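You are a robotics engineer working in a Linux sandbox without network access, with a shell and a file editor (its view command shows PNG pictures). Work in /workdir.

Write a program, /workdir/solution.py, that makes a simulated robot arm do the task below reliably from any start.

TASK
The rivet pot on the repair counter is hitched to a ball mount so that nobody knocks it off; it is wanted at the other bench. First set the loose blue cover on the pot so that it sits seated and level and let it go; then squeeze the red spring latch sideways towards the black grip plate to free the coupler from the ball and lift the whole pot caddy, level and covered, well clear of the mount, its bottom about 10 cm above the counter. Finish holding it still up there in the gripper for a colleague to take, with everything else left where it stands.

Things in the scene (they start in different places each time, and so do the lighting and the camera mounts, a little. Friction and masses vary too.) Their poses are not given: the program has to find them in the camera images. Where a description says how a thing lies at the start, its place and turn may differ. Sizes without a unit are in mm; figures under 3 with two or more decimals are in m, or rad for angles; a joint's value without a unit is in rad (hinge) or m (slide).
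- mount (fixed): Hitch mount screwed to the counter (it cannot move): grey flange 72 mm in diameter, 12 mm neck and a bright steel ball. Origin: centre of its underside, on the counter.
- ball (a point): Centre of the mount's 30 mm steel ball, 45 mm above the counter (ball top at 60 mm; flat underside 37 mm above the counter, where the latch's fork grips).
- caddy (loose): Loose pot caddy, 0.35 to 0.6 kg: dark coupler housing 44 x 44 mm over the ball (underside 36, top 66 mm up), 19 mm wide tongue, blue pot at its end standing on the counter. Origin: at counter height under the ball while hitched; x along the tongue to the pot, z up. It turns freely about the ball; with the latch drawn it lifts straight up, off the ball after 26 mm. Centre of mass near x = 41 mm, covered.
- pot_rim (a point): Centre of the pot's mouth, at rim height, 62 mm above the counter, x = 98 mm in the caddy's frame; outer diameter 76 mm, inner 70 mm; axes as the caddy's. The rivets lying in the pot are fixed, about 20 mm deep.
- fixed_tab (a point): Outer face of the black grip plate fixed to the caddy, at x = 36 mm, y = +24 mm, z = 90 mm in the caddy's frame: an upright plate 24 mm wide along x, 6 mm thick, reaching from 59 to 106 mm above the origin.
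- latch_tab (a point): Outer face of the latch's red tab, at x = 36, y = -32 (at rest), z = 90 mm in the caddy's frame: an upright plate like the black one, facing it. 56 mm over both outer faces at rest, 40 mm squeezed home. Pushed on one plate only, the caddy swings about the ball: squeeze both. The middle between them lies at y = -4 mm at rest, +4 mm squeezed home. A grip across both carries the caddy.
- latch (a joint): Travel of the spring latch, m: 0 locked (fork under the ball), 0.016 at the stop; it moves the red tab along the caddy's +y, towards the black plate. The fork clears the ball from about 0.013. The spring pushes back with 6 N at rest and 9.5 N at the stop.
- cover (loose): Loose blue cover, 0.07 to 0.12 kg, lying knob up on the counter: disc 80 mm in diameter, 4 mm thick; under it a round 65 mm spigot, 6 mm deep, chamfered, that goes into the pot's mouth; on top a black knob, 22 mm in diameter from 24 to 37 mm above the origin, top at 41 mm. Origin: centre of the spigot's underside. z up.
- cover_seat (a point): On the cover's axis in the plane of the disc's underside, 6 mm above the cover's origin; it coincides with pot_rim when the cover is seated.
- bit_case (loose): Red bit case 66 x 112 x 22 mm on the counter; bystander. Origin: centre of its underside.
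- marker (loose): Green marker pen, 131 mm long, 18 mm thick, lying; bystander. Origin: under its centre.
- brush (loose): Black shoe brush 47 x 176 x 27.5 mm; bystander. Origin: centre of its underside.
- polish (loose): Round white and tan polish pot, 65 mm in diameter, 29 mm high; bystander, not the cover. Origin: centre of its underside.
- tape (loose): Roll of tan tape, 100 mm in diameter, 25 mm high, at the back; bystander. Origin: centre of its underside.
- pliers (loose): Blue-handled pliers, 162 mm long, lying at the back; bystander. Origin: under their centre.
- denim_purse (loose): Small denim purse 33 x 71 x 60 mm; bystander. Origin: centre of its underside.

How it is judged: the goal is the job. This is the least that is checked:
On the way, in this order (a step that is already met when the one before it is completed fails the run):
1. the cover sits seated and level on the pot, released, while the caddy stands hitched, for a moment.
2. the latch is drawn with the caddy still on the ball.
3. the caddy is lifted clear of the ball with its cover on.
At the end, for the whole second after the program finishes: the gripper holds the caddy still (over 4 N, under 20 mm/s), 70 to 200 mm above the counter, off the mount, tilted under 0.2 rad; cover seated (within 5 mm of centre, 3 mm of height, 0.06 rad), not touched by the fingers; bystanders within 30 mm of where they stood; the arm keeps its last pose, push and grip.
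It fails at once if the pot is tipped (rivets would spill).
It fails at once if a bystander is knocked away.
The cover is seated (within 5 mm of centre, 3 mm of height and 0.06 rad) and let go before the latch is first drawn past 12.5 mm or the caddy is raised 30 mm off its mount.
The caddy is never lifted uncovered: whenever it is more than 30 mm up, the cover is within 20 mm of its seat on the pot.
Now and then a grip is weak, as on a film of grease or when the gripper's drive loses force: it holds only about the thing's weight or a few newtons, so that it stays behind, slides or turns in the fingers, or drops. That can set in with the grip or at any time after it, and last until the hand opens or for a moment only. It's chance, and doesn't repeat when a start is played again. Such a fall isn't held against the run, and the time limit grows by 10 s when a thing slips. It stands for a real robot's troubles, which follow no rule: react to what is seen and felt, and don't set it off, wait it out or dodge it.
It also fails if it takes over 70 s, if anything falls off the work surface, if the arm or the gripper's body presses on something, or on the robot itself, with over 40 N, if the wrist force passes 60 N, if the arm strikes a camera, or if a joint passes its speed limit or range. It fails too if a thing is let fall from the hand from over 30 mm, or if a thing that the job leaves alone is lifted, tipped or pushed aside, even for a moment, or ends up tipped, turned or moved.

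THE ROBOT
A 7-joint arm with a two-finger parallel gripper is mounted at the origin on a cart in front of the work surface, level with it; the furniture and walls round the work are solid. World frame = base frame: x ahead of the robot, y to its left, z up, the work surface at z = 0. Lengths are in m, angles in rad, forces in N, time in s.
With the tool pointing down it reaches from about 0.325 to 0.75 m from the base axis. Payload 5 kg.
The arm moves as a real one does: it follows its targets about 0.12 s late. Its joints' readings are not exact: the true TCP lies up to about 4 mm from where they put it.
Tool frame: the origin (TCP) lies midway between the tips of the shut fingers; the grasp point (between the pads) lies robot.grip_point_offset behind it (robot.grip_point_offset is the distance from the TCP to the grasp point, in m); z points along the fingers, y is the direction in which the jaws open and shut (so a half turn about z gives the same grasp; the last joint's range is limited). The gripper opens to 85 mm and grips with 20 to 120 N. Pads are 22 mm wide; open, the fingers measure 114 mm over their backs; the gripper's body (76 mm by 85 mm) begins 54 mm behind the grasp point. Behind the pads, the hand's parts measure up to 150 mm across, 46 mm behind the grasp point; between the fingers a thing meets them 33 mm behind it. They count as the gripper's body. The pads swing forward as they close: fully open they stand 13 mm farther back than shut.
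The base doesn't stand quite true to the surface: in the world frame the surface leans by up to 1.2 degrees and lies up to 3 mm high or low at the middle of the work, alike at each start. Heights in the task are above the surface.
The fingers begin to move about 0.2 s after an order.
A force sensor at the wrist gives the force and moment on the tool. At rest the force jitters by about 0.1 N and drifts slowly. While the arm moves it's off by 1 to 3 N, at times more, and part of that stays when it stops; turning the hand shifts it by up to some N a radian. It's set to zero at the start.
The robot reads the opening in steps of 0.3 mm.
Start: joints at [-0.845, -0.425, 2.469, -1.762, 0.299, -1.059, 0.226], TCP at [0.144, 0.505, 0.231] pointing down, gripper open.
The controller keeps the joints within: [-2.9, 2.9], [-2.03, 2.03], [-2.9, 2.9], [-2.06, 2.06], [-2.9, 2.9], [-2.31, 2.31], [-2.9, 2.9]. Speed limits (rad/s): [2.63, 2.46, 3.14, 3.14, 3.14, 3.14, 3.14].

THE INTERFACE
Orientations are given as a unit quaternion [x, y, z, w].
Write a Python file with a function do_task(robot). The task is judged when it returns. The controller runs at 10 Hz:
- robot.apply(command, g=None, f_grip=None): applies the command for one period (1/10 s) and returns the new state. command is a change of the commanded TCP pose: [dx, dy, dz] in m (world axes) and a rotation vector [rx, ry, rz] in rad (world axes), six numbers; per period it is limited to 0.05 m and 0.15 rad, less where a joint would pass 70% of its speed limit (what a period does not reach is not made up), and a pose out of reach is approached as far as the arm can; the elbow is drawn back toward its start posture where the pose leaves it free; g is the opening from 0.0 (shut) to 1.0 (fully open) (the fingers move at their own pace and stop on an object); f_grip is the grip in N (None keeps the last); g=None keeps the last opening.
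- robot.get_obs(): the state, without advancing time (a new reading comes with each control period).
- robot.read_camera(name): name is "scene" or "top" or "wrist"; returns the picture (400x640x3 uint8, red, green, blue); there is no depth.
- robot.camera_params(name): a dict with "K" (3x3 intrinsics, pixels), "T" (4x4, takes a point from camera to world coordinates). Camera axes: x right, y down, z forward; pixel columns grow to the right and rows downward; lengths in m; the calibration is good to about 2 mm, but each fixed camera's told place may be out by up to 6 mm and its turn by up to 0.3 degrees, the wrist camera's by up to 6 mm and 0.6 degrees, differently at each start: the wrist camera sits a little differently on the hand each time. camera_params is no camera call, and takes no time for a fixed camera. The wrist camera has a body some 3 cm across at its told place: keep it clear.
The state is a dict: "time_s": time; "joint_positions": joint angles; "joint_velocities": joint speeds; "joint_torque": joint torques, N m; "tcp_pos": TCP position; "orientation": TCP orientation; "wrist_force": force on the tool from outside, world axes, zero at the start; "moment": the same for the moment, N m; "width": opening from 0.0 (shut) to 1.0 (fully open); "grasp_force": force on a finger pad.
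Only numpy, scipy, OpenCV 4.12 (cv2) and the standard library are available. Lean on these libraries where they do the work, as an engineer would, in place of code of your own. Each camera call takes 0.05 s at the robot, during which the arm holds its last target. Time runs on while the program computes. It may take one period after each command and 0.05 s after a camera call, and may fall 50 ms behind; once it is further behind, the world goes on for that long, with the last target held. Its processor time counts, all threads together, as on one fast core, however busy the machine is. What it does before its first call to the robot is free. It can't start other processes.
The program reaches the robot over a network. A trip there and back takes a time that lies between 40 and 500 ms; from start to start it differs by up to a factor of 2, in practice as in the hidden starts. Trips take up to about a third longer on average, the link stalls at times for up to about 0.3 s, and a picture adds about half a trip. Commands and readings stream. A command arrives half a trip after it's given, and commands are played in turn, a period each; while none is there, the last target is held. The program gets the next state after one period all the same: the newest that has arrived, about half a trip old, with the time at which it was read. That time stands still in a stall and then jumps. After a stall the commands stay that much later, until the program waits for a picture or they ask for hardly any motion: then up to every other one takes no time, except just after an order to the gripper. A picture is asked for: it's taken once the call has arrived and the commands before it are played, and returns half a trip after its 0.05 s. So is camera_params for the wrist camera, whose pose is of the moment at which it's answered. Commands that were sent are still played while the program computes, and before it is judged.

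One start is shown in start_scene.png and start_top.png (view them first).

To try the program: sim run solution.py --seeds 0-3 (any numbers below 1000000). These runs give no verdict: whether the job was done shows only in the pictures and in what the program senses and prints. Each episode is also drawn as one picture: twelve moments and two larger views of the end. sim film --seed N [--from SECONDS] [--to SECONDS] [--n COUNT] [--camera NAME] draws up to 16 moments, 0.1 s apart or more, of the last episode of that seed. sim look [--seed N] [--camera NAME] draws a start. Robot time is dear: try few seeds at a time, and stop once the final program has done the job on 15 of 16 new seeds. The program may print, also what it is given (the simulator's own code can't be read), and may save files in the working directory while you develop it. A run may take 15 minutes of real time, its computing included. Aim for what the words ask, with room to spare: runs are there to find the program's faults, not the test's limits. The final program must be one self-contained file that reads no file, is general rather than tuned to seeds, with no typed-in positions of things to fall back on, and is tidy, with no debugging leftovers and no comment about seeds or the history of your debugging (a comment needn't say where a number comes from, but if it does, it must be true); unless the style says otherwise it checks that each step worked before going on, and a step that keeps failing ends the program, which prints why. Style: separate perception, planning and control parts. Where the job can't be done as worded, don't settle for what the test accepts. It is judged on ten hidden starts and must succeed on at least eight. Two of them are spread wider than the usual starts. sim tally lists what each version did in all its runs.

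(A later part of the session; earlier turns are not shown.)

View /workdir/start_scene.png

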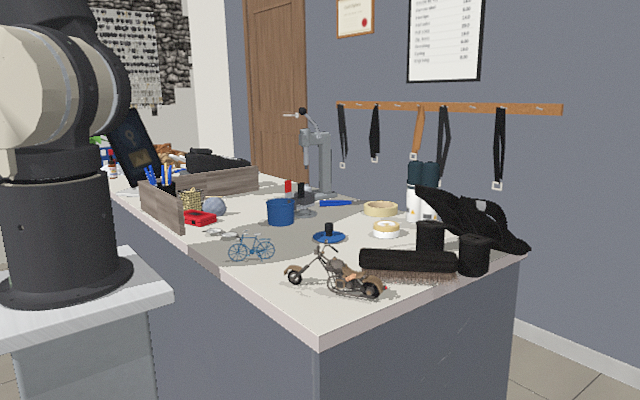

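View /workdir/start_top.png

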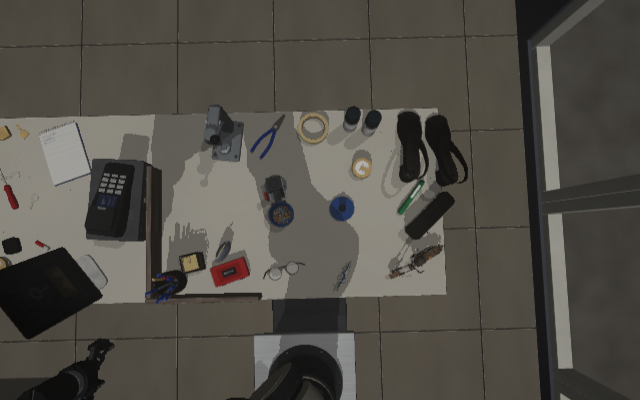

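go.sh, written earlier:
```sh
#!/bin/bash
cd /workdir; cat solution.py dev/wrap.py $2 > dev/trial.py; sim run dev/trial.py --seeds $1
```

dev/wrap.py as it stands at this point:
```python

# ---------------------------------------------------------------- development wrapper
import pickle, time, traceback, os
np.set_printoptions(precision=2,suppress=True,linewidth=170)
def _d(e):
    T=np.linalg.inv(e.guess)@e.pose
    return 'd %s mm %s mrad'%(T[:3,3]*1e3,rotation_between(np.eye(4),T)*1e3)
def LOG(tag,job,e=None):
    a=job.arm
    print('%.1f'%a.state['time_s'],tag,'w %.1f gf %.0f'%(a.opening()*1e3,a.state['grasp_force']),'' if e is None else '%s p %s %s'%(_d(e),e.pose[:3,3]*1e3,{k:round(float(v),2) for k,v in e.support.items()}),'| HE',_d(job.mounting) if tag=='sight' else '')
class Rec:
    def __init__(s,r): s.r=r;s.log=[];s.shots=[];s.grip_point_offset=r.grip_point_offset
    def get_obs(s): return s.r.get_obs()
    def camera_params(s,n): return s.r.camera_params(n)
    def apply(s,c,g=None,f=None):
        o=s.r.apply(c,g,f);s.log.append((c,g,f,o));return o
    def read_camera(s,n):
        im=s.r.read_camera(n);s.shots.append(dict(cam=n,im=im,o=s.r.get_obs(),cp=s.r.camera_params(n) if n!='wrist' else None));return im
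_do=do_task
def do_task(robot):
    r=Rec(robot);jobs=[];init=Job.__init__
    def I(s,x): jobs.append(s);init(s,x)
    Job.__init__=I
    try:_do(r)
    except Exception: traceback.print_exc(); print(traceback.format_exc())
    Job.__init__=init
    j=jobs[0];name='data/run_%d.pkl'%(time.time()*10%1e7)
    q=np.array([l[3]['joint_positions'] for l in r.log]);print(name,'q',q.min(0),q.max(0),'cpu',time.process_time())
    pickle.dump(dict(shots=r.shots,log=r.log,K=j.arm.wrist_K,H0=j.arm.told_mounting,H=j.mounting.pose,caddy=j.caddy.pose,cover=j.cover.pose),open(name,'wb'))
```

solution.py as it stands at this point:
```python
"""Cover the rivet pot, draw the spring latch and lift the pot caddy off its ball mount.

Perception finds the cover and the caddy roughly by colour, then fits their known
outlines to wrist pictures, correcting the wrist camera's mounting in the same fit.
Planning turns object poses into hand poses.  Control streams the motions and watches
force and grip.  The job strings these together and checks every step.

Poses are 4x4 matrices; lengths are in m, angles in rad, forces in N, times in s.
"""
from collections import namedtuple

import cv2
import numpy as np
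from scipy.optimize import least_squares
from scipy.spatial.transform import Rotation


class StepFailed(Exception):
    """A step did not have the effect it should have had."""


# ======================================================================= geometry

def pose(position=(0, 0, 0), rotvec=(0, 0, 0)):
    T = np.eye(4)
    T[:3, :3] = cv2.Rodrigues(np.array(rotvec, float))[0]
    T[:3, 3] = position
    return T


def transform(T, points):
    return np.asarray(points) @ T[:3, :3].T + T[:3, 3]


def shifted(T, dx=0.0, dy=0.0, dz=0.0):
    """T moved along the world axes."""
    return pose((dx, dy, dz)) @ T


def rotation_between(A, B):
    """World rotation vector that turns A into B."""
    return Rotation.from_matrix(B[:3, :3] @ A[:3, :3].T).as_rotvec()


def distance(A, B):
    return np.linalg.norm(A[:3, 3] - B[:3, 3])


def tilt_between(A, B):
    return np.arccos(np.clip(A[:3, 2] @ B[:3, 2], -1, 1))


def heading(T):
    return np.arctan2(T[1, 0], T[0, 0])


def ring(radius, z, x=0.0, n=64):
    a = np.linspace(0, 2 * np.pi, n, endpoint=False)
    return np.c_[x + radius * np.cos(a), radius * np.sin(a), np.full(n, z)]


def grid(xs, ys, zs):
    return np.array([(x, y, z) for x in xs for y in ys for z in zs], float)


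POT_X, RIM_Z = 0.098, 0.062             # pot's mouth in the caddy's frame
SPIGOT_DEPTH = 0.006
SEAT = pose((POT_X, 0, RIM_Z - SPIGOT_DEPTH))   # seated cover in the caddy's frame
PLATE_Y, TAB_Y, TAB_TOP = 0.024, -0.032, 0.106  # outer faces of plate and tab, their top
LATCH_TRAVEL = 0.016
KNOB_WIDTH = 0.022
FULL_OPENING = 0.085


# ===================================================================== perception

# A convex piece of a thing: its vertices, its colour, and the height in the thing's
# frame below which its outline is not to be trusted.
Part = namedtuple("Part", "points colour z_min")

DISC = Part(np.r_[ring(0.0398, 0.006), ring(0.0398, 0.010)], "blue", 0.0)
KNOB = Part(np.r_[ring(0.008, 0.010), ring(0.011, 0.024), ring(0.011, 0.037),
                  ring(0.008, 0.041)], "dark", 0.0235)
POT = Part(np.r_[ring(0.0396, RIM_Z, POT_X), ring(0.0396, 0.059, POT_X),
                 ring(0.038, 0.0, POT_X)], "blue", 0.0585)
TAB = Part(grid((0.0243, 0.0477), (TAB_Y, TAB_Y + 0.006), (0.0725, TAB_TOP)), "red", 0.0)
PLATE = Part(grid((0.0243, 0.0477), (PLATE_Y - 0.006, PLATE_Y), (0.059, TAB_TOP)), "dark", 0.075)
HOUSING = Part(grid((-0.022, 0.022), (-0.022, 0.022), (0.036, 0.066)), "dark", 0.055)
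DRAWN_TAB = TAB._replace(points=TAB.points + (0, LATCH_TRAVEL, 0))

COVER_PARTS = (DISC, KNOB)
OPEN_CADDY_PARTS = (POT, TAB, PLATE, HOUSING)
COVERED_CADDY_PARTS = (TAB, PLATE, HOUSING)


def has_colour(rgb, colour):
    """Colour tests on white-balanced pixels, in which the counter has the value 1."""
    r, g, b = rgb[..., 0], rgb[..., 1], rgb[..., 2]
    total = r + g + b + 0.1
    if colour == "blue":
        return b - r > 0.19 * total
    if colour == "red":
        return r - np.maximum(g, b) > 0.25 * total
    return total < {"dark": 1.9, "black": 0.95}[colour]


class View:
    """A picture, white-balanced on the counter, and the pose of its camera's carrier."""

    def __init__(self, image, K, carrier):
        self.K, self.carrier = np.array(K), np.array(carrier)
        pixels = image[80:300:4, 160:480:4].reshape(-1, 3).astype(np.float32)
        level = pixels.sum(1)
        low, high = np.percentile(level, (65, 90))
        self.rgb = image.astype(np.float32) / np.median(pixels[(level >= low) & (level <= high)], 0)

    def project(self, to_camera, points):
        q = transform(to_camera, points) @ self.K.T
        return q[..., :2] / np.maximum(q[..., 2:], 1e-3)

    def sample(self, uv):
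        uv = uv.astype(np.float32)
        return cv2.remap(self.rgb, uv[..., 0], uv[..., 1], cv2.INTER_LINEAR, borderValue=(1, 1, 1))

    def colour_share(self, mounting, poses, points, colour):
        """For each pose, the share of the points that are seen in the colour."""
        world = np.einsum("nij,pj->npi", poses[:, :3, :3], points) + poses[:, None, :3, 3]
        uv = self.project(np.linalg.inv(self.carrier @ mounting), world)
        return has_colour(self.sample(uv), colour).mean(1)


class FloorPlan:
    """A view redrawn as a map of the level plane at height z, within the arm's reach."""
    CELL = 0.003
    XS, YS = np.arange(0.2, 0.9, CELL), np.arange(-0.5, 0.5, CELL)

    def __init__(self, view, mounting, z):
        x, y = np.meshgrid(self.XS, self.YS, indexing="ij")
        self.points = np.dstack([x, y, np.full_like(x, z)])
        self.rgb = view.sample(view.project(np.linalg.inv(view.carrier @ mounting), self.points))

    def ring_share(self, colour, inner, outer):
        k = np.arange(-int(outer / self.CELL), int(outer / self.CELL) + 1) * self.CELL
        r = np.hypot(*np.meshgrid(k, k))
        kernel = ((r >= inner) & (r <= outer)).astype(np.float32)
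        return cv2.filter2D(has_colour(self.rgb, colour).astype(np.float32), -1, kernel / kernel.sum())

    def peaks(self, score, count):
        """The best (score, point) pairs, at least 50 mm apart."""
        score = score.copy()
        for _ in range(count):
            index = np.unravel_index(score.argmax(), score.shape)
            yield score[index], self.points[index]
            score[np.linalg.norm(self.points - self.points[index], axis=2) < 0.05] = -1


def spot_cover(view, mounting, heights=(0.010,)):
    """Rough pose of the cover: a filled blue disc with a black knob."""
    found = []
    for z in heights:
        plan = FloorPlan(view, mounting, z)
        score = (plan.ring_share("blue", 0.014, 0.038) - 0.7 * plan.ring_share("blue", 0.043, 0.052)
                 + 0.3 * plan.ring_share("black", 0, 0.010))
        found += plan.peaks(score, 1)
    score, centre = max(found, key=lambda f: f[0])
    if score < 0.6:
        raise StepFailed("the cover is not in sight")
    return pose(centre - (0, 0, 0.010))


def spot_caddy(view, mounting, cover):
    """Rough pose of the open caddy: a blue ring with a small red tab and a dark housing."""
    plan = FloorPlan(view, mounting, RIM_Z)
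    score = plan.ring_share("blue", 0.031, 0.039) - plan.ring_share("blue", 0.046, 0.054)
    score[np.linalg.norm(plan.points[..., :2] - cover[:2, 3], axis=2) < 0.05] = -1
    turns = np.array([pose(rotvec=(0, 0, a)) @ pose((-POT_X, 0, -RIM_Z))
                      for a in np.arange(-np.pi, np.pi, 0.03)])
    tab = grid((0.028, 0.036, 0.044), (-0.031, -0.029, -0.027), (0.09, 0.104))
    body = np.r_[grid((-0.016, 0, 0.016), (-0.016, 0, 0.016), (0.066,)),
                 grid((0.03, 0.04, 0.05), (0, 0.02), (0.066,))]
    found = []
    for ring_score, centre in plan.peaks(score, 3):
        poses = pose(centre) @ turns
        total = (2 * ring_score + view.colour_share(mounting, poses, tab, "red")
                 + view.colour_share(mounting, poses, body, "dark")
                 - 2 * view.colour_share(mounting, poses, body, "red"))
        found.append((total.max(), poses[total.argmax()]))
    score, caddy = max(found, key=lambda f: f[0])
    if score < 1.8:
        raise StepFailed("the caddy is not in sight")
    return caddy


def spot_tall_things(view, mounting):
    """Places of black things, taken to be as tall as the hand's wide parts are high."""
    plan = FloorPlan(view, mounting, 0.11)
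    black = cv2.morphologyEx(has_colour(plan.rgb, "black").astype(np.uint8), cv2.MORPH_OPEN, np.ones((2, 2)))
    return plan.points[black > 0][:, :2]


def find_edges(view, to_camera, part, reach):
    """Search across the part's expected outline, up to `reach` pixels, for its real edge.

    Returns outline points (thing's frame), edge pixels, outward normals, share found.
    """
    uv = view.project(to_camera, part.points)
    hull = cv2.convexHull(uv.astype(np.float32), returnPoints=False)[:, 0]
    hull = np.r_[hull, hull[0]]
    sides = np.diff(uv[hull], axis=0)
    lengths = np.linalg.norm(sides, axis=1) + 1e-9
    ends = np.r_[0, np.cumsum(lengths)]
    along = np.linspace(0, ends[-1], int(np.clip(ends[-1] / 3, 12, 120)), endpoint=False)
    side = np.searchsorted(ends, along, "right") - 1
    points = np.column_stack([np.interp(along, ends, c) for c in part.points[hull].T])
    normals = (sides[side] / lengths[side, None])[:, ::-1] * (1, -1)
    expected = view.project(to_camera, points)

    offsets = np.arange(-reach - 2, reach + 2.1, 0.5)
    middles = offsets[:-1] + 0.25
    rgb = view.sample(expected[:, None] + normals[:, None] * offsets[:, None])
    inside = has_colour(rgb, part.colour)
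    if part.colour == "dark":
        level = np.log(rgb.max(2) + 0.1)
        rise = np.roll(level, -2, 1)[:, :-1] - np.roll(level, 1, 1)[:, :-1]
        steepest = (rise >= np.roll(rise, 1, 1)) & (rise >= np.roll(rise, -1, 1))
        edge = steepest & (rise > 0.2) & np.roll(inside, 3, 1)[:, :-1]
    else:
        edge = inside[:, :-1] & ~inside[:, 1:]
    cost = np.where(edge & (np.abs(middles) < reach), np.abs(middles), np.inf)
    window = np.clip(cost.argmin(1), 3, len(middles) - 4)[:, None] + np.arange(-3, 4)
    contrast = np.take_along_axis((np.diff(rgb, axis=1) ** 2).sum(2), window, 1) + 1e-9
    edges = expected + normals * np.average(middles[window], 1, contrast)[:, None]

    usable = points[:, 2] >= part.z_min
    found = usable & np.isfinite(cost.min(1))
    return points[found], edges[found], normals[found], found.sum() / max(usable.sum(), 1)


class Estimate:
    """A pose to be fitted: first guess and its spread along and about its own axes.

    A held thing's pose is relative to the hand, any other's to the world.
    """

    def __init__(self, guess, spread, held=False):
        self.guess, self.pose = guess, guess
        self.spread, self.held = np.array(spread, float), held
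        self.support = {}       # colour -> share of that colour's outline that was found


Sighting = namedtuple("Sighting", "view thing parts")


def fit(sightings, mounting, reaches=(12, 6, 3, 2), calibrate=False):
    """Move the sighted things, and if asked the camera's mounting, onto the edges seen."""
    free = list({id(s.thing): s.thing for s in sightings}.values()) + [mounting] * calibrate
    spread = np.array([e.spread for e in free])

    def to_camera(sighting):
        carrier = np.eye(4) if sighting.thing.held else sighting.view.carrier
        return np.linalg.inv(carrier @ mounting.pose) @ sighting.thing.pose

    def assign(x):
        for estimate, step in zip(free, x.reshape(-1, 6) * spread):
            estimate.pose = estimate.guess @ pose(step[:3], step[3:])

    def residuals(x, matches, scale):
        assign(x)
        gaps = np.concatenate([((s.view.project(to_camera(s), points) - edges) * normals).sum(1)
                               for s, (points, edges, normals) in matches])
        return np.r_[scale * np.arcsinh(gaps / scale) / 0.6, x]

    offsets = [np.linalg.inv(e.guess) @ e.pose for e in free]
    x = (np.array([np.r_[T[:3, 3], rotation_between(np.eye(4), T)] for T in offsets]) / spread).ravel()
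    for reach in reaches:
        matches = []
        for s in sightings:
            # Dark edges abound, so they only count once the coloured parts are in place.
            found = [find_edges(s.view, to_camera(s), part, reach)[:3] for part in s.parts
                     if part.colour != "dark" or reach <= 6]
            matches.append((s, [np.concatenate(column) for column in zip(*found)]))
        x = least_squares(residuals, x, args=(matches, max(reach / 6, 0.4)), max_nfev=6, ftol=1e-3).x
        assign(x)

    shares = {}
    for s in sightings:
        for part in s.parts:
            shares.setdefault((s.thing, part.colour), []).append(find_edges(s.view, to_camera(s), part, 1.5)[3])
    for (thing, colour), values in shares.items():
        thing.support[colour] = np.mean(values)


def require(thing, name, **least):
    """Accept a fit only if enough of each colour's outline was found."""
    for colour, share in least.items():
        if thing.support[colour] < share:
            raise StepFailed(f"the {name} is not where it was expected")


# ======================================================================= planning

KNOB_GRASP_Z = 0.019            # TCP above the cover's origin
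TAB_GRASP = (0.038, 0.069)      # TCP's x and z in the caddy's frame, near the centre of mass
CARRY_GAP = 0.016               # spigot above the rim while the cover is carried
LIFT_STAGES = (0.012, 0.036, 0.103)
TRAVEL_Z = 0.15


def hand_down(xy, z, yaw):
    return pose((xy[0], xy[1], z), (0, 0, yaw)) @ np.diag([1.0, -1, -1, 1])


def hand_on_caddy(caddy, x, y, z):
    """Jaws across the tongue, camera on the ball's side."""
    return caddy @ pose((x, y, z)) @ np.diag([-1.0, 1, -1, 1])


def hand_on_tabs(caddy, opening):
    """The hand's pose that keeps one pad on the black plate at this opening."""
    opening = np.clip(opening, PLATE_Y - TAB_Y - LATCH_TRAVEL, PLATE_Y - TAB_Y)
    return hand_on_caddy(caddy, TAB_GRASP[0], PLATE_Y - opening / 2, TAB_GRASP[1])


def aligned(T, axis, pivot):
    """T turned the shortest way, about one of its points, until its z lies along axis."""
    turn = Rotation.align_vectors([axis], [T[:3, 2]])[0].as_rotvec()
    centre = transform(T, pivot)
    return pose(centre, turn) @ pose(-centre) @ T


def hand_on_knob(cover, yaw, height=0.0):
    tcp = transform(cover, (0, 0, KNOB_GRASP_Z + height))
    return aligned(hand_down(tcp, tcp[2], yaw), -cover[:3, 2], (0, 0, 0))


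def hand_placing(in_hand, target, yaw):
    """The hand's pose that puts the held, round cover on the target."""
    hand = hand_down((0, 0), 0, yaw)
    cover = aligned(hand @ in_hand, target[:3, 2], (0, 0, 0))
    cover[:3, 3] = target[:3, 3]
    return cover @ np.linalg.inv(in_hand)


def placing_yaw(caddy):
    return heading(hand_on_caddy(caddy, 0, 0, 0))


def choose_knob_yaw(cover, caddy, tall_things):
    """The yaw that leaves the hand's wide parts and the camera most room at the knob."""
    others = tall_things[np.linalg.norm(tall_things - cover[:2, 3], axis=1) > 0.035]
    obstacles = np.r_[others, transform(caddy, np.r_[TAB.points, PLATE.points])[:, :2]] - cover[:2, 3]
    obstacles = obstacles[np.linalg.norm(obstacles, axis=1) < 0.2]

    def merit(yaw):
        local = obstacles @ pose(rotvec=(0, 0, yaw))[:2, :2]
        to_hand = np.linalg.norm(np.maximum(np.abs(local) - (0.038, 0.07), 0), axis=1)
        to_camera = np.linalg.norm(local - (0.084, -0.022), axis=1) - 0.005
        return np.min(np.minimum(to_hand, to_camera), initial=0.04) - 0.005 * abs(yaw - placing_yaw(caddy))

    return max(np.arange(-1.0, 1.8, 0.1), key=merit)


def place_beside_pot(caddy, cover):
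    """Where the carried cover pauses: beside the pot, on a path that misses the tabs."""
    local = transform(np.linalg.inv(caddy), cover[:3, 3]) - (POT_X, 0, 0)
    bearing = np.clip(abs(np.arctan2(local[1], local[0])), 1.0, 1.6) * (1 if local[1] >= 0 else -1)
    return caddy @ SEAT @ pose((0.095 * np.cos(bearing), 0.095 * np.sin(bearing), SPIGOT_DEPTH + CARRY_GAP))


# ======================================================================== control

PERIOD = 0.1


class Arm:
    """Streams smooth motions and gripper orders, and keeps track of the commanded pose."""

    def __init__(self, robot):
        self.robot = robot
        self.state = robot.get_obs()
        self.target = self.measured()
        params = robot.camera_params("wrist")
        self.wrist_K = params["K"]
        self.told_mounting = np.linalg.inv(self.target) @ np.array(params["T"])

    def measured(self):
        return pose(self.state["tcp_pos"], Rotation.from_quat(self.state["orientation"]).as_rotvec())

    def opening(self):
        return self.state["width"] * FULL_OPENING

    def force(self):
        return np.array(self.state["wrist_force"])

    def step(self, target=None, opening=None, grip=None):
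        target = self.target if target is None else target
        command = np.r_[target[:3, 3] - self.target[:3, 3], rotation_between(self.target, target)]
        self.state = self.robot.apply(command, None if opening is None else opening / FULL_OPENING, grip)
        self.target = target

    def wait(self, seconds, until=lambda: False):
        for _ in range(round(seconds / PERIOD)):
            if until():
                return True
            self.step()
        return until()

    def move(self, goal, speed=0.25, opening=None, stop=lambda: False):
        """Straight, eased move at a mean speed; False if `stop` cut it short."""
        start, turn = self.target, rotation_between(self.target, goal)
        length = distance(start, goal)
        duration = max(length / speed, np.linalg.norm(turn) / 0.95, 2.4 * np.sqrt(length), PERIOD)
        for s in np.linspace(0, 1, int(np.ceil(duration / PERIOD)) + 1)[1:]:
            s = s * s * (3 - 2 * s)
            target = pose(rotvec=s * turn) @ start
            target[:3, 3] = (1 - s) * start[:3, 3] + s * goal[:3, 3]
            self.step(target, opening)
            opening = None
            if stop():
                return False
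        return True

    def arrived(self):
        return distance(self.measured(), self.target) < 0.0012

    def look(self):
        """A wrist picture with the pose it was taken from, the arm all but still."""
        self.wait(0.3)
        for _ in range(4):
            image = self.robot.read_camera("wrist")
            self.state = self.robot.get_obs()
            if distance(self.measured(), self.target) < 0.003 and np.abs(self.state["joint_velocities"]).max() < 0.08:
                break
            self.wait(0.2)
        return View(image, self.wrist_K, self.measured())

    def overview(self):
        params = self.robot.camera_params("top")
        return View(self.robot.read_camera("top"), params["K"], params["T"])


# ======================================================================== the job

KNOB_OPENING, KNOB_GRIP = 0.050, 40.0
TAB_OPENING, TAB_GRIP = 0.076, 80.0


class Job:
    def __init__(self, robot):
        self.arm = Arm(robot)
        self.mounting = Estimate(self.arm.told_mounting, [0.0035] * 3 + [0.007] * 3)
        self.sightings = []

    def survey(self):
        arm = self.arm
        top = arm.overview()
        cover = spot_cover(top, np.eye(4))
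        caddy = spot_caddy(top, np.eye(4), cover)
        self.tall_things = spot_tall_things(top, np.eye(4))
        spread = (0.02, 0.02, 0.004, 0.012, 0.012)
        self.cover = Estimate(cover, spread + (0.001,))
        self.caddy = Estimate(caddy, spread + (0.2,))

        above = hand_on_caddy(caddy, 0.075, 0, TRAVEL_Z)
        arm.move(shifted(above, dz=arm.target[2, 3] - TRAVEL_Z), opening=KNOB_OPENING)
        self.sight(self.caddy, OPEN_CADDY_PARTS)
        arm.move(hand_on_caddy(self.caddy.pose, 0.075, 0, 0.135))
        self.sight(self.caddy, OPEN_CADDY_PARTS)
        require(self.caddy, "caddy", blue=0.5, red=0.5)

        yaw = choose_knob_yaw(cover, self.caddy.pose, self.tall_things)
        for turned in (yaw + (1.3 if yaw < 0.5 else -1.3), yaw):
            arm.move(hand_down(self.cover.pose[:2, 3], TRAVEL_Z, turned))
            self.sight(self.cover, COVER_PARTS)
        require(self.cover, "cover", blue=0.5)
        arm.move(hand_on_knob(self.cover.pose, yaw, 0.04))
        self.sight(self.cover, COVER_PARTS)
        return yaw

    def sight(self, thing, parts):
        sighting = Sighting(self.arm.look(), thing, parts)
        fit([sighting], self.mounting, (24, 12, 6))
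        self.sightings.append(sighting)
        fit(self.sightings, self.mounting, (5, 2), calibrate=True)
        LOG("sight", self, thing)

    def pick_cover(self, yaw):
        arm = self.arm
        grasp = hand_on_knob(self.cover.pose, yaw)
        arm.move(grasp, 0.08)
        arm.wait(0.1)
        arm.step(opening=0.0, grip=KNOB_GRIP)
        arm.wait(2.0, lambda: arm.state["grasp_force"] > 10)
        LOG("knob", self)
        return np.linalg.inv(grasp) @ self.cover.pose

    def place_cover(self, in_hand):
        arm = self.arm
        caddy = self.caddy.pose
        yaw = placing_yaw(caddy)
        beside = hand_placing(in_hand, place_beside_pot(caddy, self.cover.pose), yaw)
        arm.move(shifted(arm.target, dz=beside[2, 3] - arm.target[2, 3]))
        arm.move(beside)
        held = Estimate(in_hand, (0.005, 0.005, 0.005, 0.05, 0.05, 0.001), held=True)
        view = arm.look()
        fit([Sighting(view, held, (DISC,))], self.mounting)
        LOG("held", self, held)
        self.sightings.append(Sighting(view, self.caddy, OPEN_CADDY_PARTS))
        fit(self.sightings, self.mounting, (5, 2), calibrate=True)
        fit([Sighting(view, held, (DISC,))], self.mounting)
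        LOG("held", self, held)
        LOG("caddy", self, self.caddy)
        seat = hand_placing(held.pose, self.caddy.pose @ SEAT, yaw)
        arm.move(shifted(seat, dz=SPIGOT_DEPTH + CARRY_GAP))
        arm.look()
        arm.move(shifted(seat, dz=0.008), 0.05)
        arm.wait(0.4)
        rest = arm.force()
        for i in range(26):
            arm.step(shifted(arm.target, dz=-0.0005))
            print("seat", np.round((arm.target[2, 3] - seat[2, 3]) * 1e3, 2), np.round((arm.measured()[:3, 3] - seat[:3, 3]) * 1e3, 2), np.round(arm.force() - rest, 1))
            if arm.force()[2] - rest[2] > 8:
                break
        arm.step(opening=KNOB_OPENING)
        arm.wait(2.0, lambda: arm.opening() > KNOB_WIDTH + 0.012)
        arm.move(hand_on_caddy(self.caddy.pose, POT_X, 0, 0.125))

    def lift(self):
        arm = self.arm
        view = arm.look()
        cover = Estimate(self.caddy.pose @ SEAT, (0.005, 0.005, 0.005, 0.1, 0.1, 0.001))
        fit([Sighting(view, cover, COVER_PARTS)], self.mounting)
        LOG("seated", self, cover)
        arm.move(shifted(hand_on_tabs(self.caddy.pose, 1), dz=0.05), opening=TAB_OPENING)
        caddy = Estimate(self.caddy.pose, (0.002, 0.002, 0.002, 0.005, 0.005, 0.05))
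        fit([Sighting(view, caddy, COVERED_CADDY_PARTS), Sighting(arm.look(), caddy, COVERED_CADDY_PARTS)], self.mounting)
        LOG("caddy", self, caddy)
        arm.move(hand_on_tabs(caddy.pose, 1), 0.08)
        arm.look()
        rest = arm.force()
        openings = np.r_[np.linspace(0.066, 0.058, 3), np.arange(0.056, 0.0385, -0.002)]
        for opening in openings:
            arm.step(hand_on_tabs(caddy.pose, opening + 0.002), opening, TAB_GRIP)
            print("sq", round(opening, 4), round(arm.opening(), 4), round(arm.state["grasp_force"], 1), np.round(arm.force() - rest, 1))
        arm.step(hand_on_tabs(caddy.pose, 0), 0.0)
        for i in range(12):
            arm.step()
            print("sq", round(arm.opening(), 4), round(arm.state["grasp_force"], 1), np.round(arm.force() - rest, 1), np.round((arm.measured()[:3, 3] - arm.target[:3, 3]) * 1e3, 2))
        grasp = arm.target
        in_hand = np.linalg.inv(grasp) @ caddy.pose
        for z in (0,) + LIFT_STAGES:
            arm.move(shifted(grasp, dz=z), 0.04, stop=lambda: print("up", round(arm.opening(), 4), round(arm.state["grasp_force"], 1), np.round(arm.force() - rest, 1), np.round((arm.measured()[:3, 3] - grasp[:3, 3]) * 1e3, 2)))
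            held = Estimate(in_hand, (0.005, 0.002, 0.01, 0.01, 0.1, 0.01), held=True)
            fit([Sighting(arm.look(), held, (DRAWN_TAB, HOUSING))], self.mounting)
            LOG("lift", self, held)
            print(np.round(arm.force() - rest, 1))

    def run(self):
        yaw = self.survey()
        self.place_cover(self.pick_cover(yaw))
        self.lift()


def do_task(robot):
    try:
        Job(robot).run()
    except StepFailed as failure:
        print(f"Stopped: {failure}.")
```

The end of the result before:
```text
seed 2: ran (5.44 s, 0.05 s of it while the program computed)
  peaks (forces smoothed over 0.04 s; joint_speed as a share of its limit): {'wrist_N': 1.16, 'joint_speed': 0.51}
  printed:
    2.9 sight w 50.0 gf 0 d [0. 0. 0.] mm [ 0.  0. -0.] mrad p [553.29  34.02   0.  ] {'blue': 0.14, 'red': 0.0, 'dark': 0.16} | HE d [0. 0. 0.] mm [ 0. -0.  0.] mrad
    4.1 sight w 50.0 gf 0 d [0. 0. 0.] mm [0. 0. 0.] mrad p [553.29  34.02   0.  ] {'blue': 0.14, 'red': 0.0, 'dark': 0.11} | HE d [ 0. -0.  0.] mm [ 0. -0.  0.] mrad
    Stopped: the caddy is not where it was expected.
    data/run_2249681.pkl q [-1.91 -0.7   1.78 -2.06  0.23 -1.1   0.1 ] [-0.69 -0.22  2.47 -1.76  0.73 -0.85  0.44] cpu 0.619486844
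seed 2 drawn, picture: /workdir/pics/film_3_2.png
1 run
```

```bash
cd /workdir; python3 - <<'E'
import pickle,numpy as np
np.set_printoptions(precision=3,suppress=True,linewidth=170)
d=pickle.load(open('data/run_2249681.pkl','rb'));p=np.array(d['shots'][0]['o']['tcp_pos'])
for c,g,f,o in d['log']:
    p=p+c[:3];print('%.2f'%o['time_s'],p,o['tcp_pos'],'%.3f'%np.hypot(*o['tcp_pos'][:2]),o['joint_positions'])
E
python3 - <<'E'
import re
s=open('/workdir/solution.py').read()
s=s.replace('''    def residuals(x, matches, scale):
        assign(x)
''','''    def residuals(change, x, matches, scale):
        assign(x + change)
''').replace("/ 0.6, x]","/ 0.6, x + change]").replace('''        x = least_squares(residuals, x, args=(matches, max(reach / 6, 0.4)), max_nfev=6, ftol=1e-3).x
''','''        x = x + least_squares(residuals, np.zeros_like(x), args=(x, matches, max(reach / 6, 0.4)),
                              max_nfev=7, ftol=1e-3).x
''').replace('''    black = cv2.morphologyEx(has_colour(plan.rgb, "black").astype(np.uint8), cv2.MORPH_OPEN, np.ones((2, 2)))
    return plan.points[black > 0][:, :2]''','''    return plan.points[has_colour(plan.rgb, "black")][:, :2]''')
open('/workdir/solution.py','w').write(s)
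E
cat > dev/replay.py <<'E'
import sys;sys.path.insert(0,'.')
from solution import *
import pickle,time
np.set_printoptions(precision=2,suppress=True,linewidth=170)
def tool(o): return pose(o['tcp_pos'],Rotation.from_quat(o['orientation']).as_rotvec())
def load(f):
    d=pickle.load(open(f,'rb'));d['views']=[View(s['im'],d['K'],tool(s['o'])) for s in d['shots'] if s['cam']=='wrist'];d['ims']=[s['im'] for s in d['shots'] if s['cam']=='wrist'];return d
def D(e):
    T=np.linalg.inv(e.guess)@e.pose
    return 'd %s mm %s mrad %s'%(T[:3,3]*1e3,rotation_between(np.eye(4),T)*1e3,{k:round(float(v),2) for k,v in e.support.items()})
E
python3 - <<'E'
exec(open('dev/replay.py').read())
d=load('data/run_2249681.pkl');m=Estimate(d['H0'],[.0035]*3+[.007]*3);c=Estimate(d['caddy'],(.02,.02,.004,.012,.012,.2));S=[]
for v in d['views']:
    t=time.process_time();S.append(Sighting(v,c,OPEN_CADDY_PARTS));fit(S[-1:],m,(24,12,6));print(D(c));fit(S,m,(5,2),True);print(D(c),D(m),time.process_time()-t)
E
```

```text
0.29 [0.146 0.502 0.231] [0.144 0.505 0.231] 0.525 [-0.845 -0.425  2.47  -1.762  0.299 -1.059  0.226]
0.39 [0.151 0.495 0.231] [0.145 0.504 0.231] 0.524 [-0.845 -0.424  2.468 -1.765  0.299 -1.058  0.229]
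0.49 [0.16  0.484 0.231] [0.149 0.498 0.23 ] 0.520 [-0.841 -0.417  2.458 -1.781  0.297 -1.053  0.24 ]
0.59 [0.171 0.469 0.231] [0.157 0.489 0.23 ] 0.513 [-0.832 -0.399  2.437 -1.809  0.293 -1.044  0.26 ]
0.69 [0.185 0.451 0.231] [0.166 0.476 0.231] 0.504 [-0.819 -0.373  2.408 -1.846  0.286 -1.034  0.288]
0.78 [0.201 0.43  0.231] [0.178 0.461 0.231] 0.494 [-0.803 -0.343  2.372 -1.886  0.276 -1.022  0.321]
0.89 [0.219 0.406 0.231] [0.194 0.44  0.232] 0.481 [-0.779 -0.301  2.317 -1.94   0.259 -1.009  0.367]
0.98 [0.238 0.381 0.231] [0.21  0.419 0.232] 0.469 [-0.753 -0.262  2.256 -1.988  0.24  -0.999  0.41 ]
1.09 [0.259 0.354 0.231] [0.229 0.394 0.232] 0.455 [-0.709 -0.218  2.15  -2.039  0.225 -0.99   0.441]
1.19 [0.28  0.325 0.231] [0.239 0.372 0.232] 0.442 [-0.688 -0.231  2.013 -2.06   0.305 -0.99   0.362]
1.28 [0.302 0.297 0.231] [0.259 0.348 0.233] 0.434 [-0.723 -0.322  1.9   -2.061  0.412 -1.001  0.26 ]
1.38 [0.324 0.267 0.231] [0.286 0.316 0.232] 0.426 [-0.806 -0.441  1.832 -2.061  0.509 -1.02   0.17 ]
1.49 [0.346 0.239 0.231] [0.314 0.281 0.231] 0.421 [-0.915 -0.528  1.794 -2.059  0.579 -1.041  0.112]
1.59 [0.368 0.211 0.231] [0.337 0.251 0.231] 0.420 [-1.013 -0.556  1.779 -2.057  0.609 -1.051  0.098]
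1.69 [0.388 0.183 0.231] [0.358 0.223 0.231] 0.422 [-1.107 -0.553  1.782 -2.051  0.615 -1.054  0.112]
1.79 [0.408 0.158 0.231] [0.378 0.198 0.231] 0.426 [-1.201 -0.541  1.799 -2.04   0.614 -1.055  0.139]
1.89 [0.426 0.134 0.231] [0.397 0.172 0.232] 0.433 [-1.299 -0.536  1.825 -2.022  0.611 -1.057  0.169]
1.99 [0.442 0.113 0.231] [0.416 0.148 0.232] 0.442 [-1.397 -0.54   1.856 -1.998  0.609 -1.06   0.2  ]
2.09 [0.455 0.095 0.231] [0.433 0.125 0.232] 0.451 [-1.492 -0.55   1.888 -1.97   0.609 -1.066  0.23 ]
2.19 [0.467 0.08  0.231] [0.449 0.104 0.232] 0.460 [-1.578 -0.562  1.919 -1.941  0.61  -1.073  0.257]
2.29 [0.475 0.069 0.231] [0.461 0.086 0.232] 0.469 [-1.651 -0.576  1.945 -1.913  0.614 -1.081  0.28 ]
2.38 [0.481 0.062 0.231] [0.47  0.073 0.232] 0.476 [-1.706 -0.587  1.964 -1.89   0.617 -1.088  0.298]
2.49 [0.483 0.059 0.231] [0.478 0.062 0.232] 0.482 [-1.751 -0.597  1.981 -1.87   0.618 -1.093  0.314]
2.59 [0.483 0.059 0.231] [0.482 0.058 0.231] 0.485 [-1.772 -0.6    1.991 -1.86   0.618 -1.095  0.325]
2.69 [0.483 0.059 0.231] [0.482 0.058 0.231] 0.486 [-1.775 -0.598  1.997 -1.858  0.615 -1.096  0.332]
2.79 [0.483 0.059 0.231] [0.482 0.06  0.231] 0.486 [-1.772 -0.593  2.001 -1.857  0.61  -1.095  0.337]
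3.01 [0.483 0.059 0.227] [0.483 0.062 0.232] 0.487 [-1.77  -0.586  2.007 -1.857  0.604 -1.092  0.344]
3.12 [0.483 0.059 0.216] [0.483 0.061 0.23 ] 0.487 [-1.773 -0.587  2.014 -1.861  0.604 -1.084  0.345]
3.22 [0.483 0.059 0.201] [0.483 0.061 0.222] 0.487 [-1.784 -0.592  2.034 -1.872  0.61  -1.062  0.344]
3.32 [0.483 0.059 0.183] [0.483 0.061 0.209] 0.487 [-1.803 -0.603  2.069 -1.889  0.625 -1.027  0.337]
3.42 [0.483 0.059 0.165] [0.483 0.061 0.192] 0.487 [-1.827 -0.622  2.11  -1.908  0.646 -0.986  0.326]
3.52 [0.483 0.059 0.15 ] [0.483 0.06  0.174] 0.486 [-1.853 -0.645  2.153 -1.925  0.67  -0.943  0.313]
3.62 [0.483 0.059 0.139] [0.482 0.059 0.157] 0.486 [-1.878 -0.669  2.194 -1.939  0.695 -0.903  0.299]
3.72 [0.483 0.059 0.135] [0.482 0.058 0.144] 0.485 [-1.899 -0.689  2.227 -1.948  0.715 -0.872  0.288]
3.82 [0.483 0.059 0.135] [0.482 0.057 0.136] 0.485 [-1.911 -0.701  2.245 -1.953  0.727 -0.855  0.281]
3.92 [0.483 0.059 0.135] [0.482 0.058 0.135] 0.486 [-1.913 -0.703  2.248 -1.954  0.73  -0.85   0.279]
4.02 [0.483 0.059 0.135] [0.483 0.059 0.135] 0.486 [-1.912 -0.699  2.248 -1.954  0.731 -0.849  0.278]
d [ 6.26  4.91 -0.79] mm [ 6.88 -5.64 -4.62] mrad {'blue': 1.0, 'red': 1.0, 'dark': 0.83}
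d [ 5.56  4.06 -0.63] mm [ 3.29 -4.6  -3.74] mrad {'blue': 1.0, 'red': 1.0, 'dark': 0.85} d [-0.13 -0.   -0.51] mm [ 1.8  -1.26 -0.43] mrad {} 0.028498637999999965
d [ 5.93  4.08 -0.68] mm [ 2.6  -5.83 -5.26] mrad {'blue': 0.89, 'red': 0.97, 'dark': 0.84}
d [ 6.73  4.2  -0.74] mm [  3.69 -10.04  -4.75] mrad {'blue': 0.95, 'red': 0.99, 'dark': 0.84} d [-0.16 -0.   -0.59] mm [-0.9  -0.9  -0.25] mrad {} 0.03423580500000001
```

```bash
cd /workdir; python3 - <<'E'
s=open('/workdir/solution.py').read()
s=s.replace('''"""Straight, eased move at a mean speed; False if `stop` cut it short."""''','''"""Eased move at a mean speed, curving round the base; False if `stop` cut it short."""''')
s=s.replace('''            target[:3, 3] = (1 - s) * start[:3, 3] + s * goal[:3, 3]
''','''            target[:3, 3] = (1 - s) * start[:3, 3] + s * goal[:3, 3]
            radius = (1 - s) * np.hypot(*start[:2, 3]) + s * np.hypot(*goal[:2, 3])
            target[:2, 3] *= radius / np.hypot(*target[:2, 3])
''')
open('/workdir/solution.py','w').write(s)
E
dev/go.sh 2
```

```text
seed 2: stopped at 16.97 s: the force at the wrist passed 60 N (16.97 s, 0.1 s of it while the program computed)
  peaks (forces smoothed over 0.04 s; joint_speed as a share of its limit): {'wrist_N': 60.96, 'joint_speed': 0.68}
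  printed:
    2.9 sight w 50.0 gf 0 d [ 5.88  5.06 -0.41] mm [ 3.76 -3.59 -5.45] mrad p [546.04  31.24  -0.41] {'blue': 1.0, 'red': 1.0, 'dark': 0.82} | HE d [-0.16 -0.07 -0.35] mm [ 1.47 -1.45 -0.49] mrad
    4.1 sight w 50.0 gf 0 d [ 6.23  1.91 -0.57] mm [-3.19 -6.54 -7.53] mrad p [546.78  34.32  -0.57] {'blue': 0.96, 'red': 0.96, 'dark': 0.88} | HE d [-0.09 -0.14 -0.54] mm [  0.75 -10.18  -2.75] mrad
    6.2 sight w 50.0 gf 0 d [-7.98 -3.9  -2.89] mm [ 0.72  7.   -0.  ] mrad p [ 663.02 -134.9    -2.89] {'blue': 1.0, 'dark': 1.0} | HE d [-0.09 -0.   -1.84] mm [  0.97 -10.01  -2.57] mrad
    8.0 sight w 50.0 gf 0 d [-2.92 -3.67 -2.98] mm [0.85 5.36 0.  ] mrad p [ 668.08 -134.67   -2.98] {'blue': 1.0, 'dark': 1.0} | HE d [ 2.05 -4.27 -3.39] mm [ 1.06 -9.66 -2.25] mrad
    9.2 sight w 50.0 gf 0 d [-2.76 -3.6  -2.34] mm [-3.92  3.1  -0.  ] mrad p [ 668.24 -134.6    -2.34] {'blue': 0.99, 'dark': 1.0} | HE d [ 1.68 -5.05 -3.33] mm [-1.17 -8.85 -7.57] mrad
    10.4 knob w 20.1 gf 38  | HE 
    14.1 held w 19.7 gf 39 d [-0.93 -0.56 -1.79] mm [-3.85 -1.57 -0.01] mrad p [-0.25  1.06 20.79] {'blue': 0.81} | HE 
    14.1 held w 19.7 gf 39 d [-0.96 -0.48  2.74] mm [-1.36 -1.07  0.01] mrad p [-0.32  1.02 16.26] {'blue': 0.82} | HE 
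    14.1 caddy w 19.7 gf 39 d [1.86 2.21 3.91] mm [ -5.   -15.09  14.73] mrad p [550.79  32.57   3.91] {'blue': 0.96, 'red': 0.81, 'dark': 0.89} | HE 
seed 2 drawn, picture: /workdir/pics/film_4_2.png
1 run
```

```bash
cd /workdir; sim film --seed 2 --from 13.5 --to 17 --n 9 --camera wrist; sim film --seed 2 --from 15.5 --to 17 --n 4 --camera scene; ls data/run*
```

```text
picture: /workdir/pics/part_0_2.png
picture: /workdir/pics/part_1_2.png
data/run_2249681.pkl
```

View /workdir/pics/part_0_2.png

View /workdir/pics/part_1_2.png

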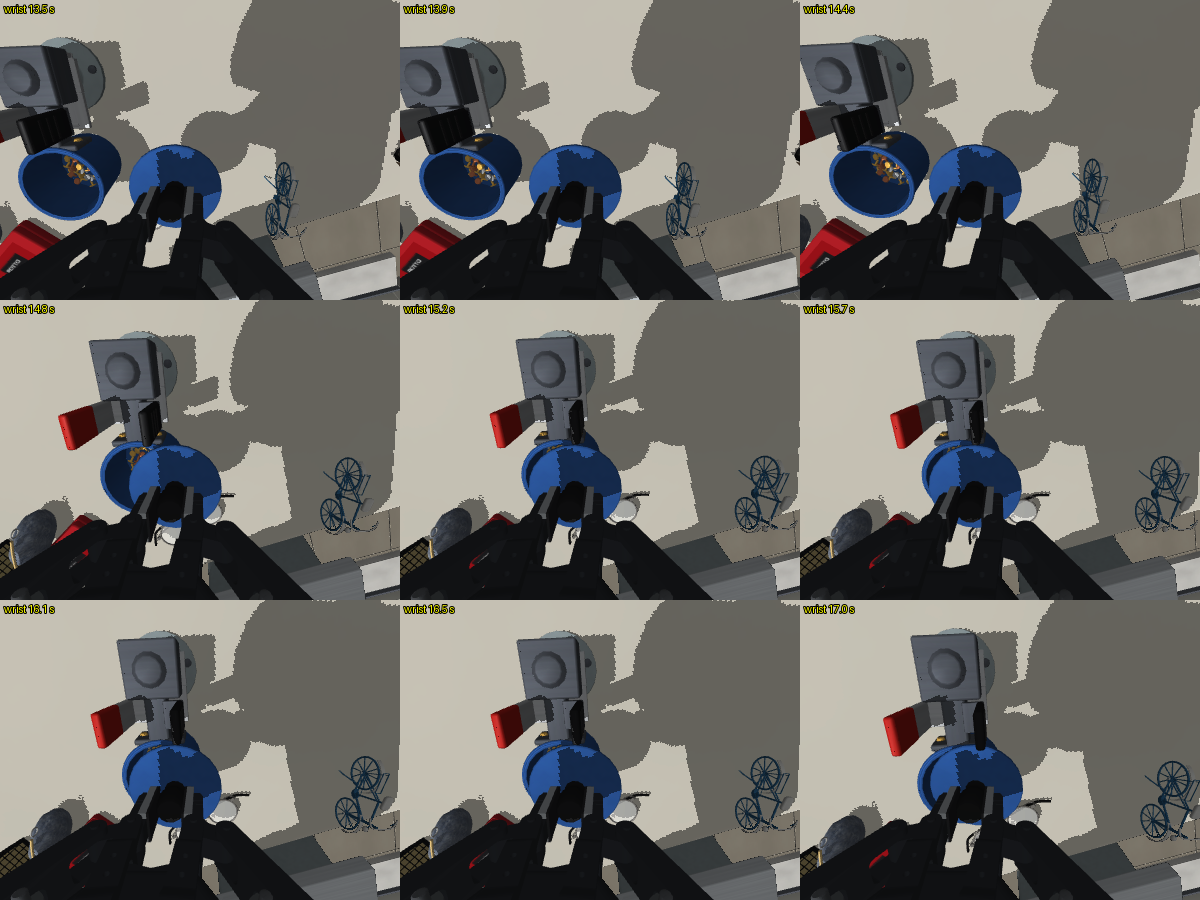

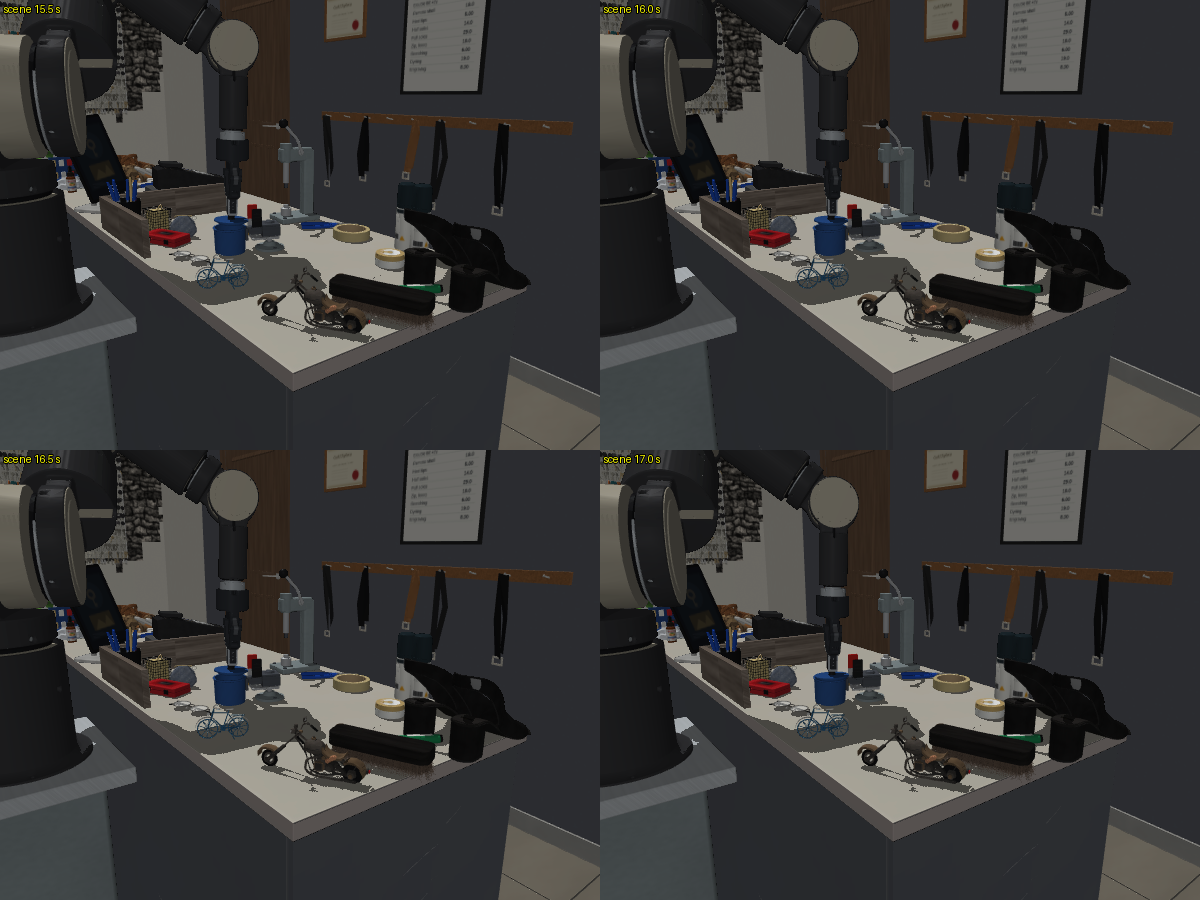

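```bash
cd /workdir; python3 - <<'E'
s=open('/workdir/solution.py').read()
a=s.index('    def look(self):');b=s.index('    def overview')
s=s[:a]+'''    def look(self):
        """A wrist picture with the pose it was taken from, the arm all but still."""
        self.wait(0.3)
        for _ in range(4):
            image = self.robot.read_camera("wrist")
            self.state = self.robot.get_obs()
            if np.abs(self.state["joint_velocities"]).max() < 0.08:
                break
            self.wait(0.2)
        print("look", _, np.round((self.measured()[:3, 3] - self.target[:3, 3]) * 1e3, 1), np.round(rotation_between(self.target, self.measured()) * 1e3, 1), np.abs(self.state["joint_velocities"]).max().round(3))
        if distance(self.measured(), self.target) > 0.003:
            self.target = self.measured()       # the controller dropped part of a motion
        return View(image, self.wrist_K, self.measured())

'''+s[b:]
s=s.replace('''        arm.move(shifted(seat, dz=0.008), 0.05)
        arm.wait(0.4)
''','''        arm.move(shifted(seat, dz=0.009), 0.05)
        arm.look()
''').replace("rest[2] > 8:","rest[2] > 4:").replace("dz=-0.0005","dz=-0.0004").replace("range(26)","range(28)")
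open('/workdir/solution.py','w').write(s)
s=open('/workdir/dev/wrap.py').read()
s=s.replace("except Exception: traceback.print_exc(); print(traceback.format_exc())","except BaseException: print(traceback.format_exc()[-600:])")
open('/workdir/dev/wrap.py','w').write(s)
E
dev/go.sh 2
```

```text
seed 2: stopped at 24.32 s: the force at the wrist passed 60 N (24.32 s, 0.07 s of it while the program computed)
  peaks (forces smoothed over 0.04 s; joint_speed as a share of its limit): {'wrist_N': 63.73, 'joint_speed': 0.68}
  printed:
    look 0 [0.  0.6 0.1] [ 0.5 -0.4  0. ] 0.015
    2.9 sight w 50.0 gf 0 d [ 5.87  5.07 -0.56] mm [ 3.72 -4.72 -5.42] mrad p [546.05  31.23  -0.56] {'blue': 1.0, 'red': 1.0, 'dark': 0.83} | HE d [-0.16 -0.03 -0.46] mm [ 1.85 -1.45 -0.49] mrad
    look 0 [0.5 1.3 1.3] [ 4.2 -2.3  0.5] 0.007
    4.1 sight w 50.0 gf 0 d [ 6.06  1.86 -0.61] mm [-3.21 -7.05 -7.4 ] mrad p [546.95  34.31  -0.61] {'blue': 0.96, 'red': 0.97, 'dark': 0.88} | HE d [-0.08 -0.16 -0.58] mm [  1.35 -10.4   -2.84] mrad
    look 0 [1.1 2.2 2.4] [ 1.6 -3.9  2.8] 0.024
    5.8 sight w 50.0 gf 0 d [-6.29 -1.71 -1.28] mm [ 0.22  4.23 -0.  ] mrad p [ 664.71 -132.71   -1.28] {'blue': 1.0, 'dark': 1.0} | HE d [-0.05 -0.15 -1.19] mm [  1.04 -10.37  -2.94] mrad
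    look 0 [-0.9 -1.4 -1.9] [ 4.4  1.8 -2.2] 0.047
    7.6 sight w 50.0 gf 0 d [-3.79 -2.03 -2.18] mm [-3.04  4.02  0.01] mrad p [ 667.21 -133.03   -2.18] {'blue': 1.0, 'dark': 1.0} | HE d [ 1.46 -2.21 -2.33] mm [  1.28 -10.24  -2.31] mrad
    look 0 [ 0.1 -1.5 -0.2] [ 4.9 -1.3 -2.7] 0.023
    8.8 sight w 50.0 gf 0 d [-3.7  -1.95 -2.37] mm [-7.12  4.5   0.01] mrad p [ 667.3  -132.95   -2.37] {'blue': 0.99, 'dark': 1.0} | HE d [ 1.21 -3.34 -2.34] mm [-1.51 -9.56 -5.91] mrad
    10.0 knob w 20.1 gf 39  | HE 
    look 2 [ -4.3 -17.7  -7.1] [-13.2  48.2 -44.8] 0.012
    13.2 held w 20.4 gf 26 d [-1.2  0.8  0.5] mm [-2.06 -3.44  0.  ] mrad p [-1.42  0.3  18.5 ] {'blue': 0.81} | HE 
    13.2 held w 20.4 gf 26 d [-1.13  0.8  -0.02] mm [-1.58 -2.52  0.  ] mrad p [-1.36  0.25 19.02] {'blue': 0.82} | HE 
    13.2 caddy w 20.4 gf 26 d [ 3.41  1.83 -0.49] mm [ -5.02 -12.55  11.51] mrad p [549.46  33.45  -0.49] {'blue': 0.98, 'red': 0.79, 'dark': 0.88} | HE 
    look 0 [-0.1 -0.   0.5] [ 3.2 -0.9 -2.2] 0.003
    look 0 [-0.   0.3  0.4] [ 3.  -0.6 -1.4] 0.019
    seat 8.6 [0.13 0.67 9.77] [0.2 0.3 0.4]
    seat 8.2 [0.27 0.91 9.77] [ 0.1 -0.1  0.4]
    seat 7.8 [0.48 0.88 9.63] [0.2 0.1 0.5]
    seat 7.4 [0.34 0.97 9.11] [0.6 0.3 0.3]
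    seat 7.0 [0.09 1.13 8.37] [0.4 0.2 0.2]
    seat 6.6 [-0.01  1.26  7.86] [0.1 0.2 0.3]
    seat 6.2 [-0.01  1.27  7.44] [0.5 0.  0.2]
    seat 5.8 [0.01 1.11 7.06] [0.2 0.1 0.3]
    seat 5.4 [0.03 0.94 6.67] [ 0.1 -0.   0.1]
    seat 5.0 [0.04 0.84 6.26] [ 0.4 -0.3  0.2]
    seat 4.6 [0.03 0.81 5.84] [ 0.5 -0.2  0.1]
    seat 4.2 [0.02 0.81 5.46] [ 0.4 -0.3 -0.1]
    seat 3.8 [0.01 0.82 5.02] [ 0.4 -0.2  0. ]
    seat 3.4 [0.02 0.82 4.63] [ 0.1 -0.   0. ]
    seat 3.0 [0.02 0.83 4.27] [ 0.1 -0.3  0.1]
    seat 2.6 [0.01 0.8  4.16] [ 0.2 -0.3  0. ]
    seat 2.2 [0.02 0.79 3.43] [ 0.4 -0.2  0. ]
    seat 1.8 [0.01 0.78 3.15] [ 0.5 -0.   0.1]
    seat 1.4 [0.03 0.81 2.85] [-0.  -0.3 -0. ]
    seat 1.0 [0.01 0.83 2.44] [ 0.4 -0.   0.1]
    seat 0.6 [0.03 0.84 2.03] [0.2 0.4 0.2]
    seat 0.2 [0.02 0.79 1.61] [ 0.3 -0.3 -0.4]
    seat -0.2 [0.01 0.8  1.21] [ 0.5  0.  -0. ]
    seat -0.6 [0.02 0.82 0.82] [ 0.2 -0.1 -0.1]
    seat -1.0 [0.02 0.81 0.43] [ 0.2 -0.2 -0.2]
    seat -1.4 [0.03 0.8  0.03] [0.2 0.  0.1]
    seat -1.8 [ 0.04  0.81 -0.37] [-0.  -0.   0.6]
    seat -2.2 [ 0.04  0.81 -0.76] [0.5 0.4 2.1]
    look 0 [-0.1 -0.2  0.1] [ 1.3 -0.5 -1.6] 0.004
    19.5 seated w 50.0 gf 0 d [-1.03 -0.29  0.72] mm [ 7.5  13.52  0.  ] mrad p [458.45  64.79  57.43] {'blue': 0.93, 'dark': 1.0} | HE 
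    look 3 [0.4 0.4 1.1] [ 3.1 -2.4 -1.5] 0.095
    21.7 caddy w 76.1 gf 0 d [-0.17  0.26 -0.3 ] mm [-1.8   0.06 -2.18] mrad p [549.53  33.16  -0.8 ] {'red': 0.95, 'dark': 0.89} | HE 
    look 0 [0.5 2.  1.5] [ 5.8 -2.8  0.3] 0.05
    sq 0.066 0.0761 0.0 [ 0.3 -0.2  0.1]
    sq 0.062 0.0761 0.0 [ 0.1 -0.3  0.3]
    sq 0.058 0.0691 0.0 [-0.  -0.3  0.5]
    sq 0.056 0.0621 0.0 [ 0.5 -0.1  0.3]
    sq 0.054 0.0583 0.0 [0.3 0.  0.2]
    sq 0.052 0.0561 1.9 [-0.5 -0.7  1.4]
    sq 0.05 0.0541 5.4 [-0.8  2.5 12.4]
    sq 0.048 0.0522 5.6 [ 0.3  2.6 12. ]
    sq 0.046 0.0503 6.1 [ 1.   2.6 13.2]
    sq 0.044 0.0481 6.5 [ 0.9  2.2 14. ]
    sq 0.042 0.0462 7.1 [ 0.6  1.9 14.5]
    sq 0.04 0.0443 7.8 [ 1.   1.5 16. ]
    sq 0.0401 8.8 [ 1.5  1.2 18.9] [0.75 1.04 1.22]
    ne 566, in run
        self.lift()
        ~~~~~~~~~^^
      File "/workdir/dev/trial.py", line 552, in lift
        arm.step()
        ~~~~~~~~^^
      File "/workdir/dev/trial.py", line 398, in step
        self.state = self.robot.apply(command, None if opening is None else opening / FULL_OPENING, grip)
                     ~~~~~~~~~~~~~~~~^^^^^^^^^^^^^^^^^^^^^^^^^^^^^^^^^^^^^^^^^^^^^^^^^^^^^^^^^^^^^^^^^^^^
      File "/workdir/dev/trial.py", line 589, in apply
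        o=s.r.apply(c,g,f);s.log.append((c,g,f,o));return o
    Over: ended
    
    data/run_2251645.pkl q [-2.75 -1.12  1.96 -2.06  0.3  -1.19 -0.49] [-0.85 -0.43  2.76 -1.14  1.2  -0.68  0.69] cpu 1.356357272
seed 2 drawn, picture: /workdir/pics/film_5_2.png
1 run
```

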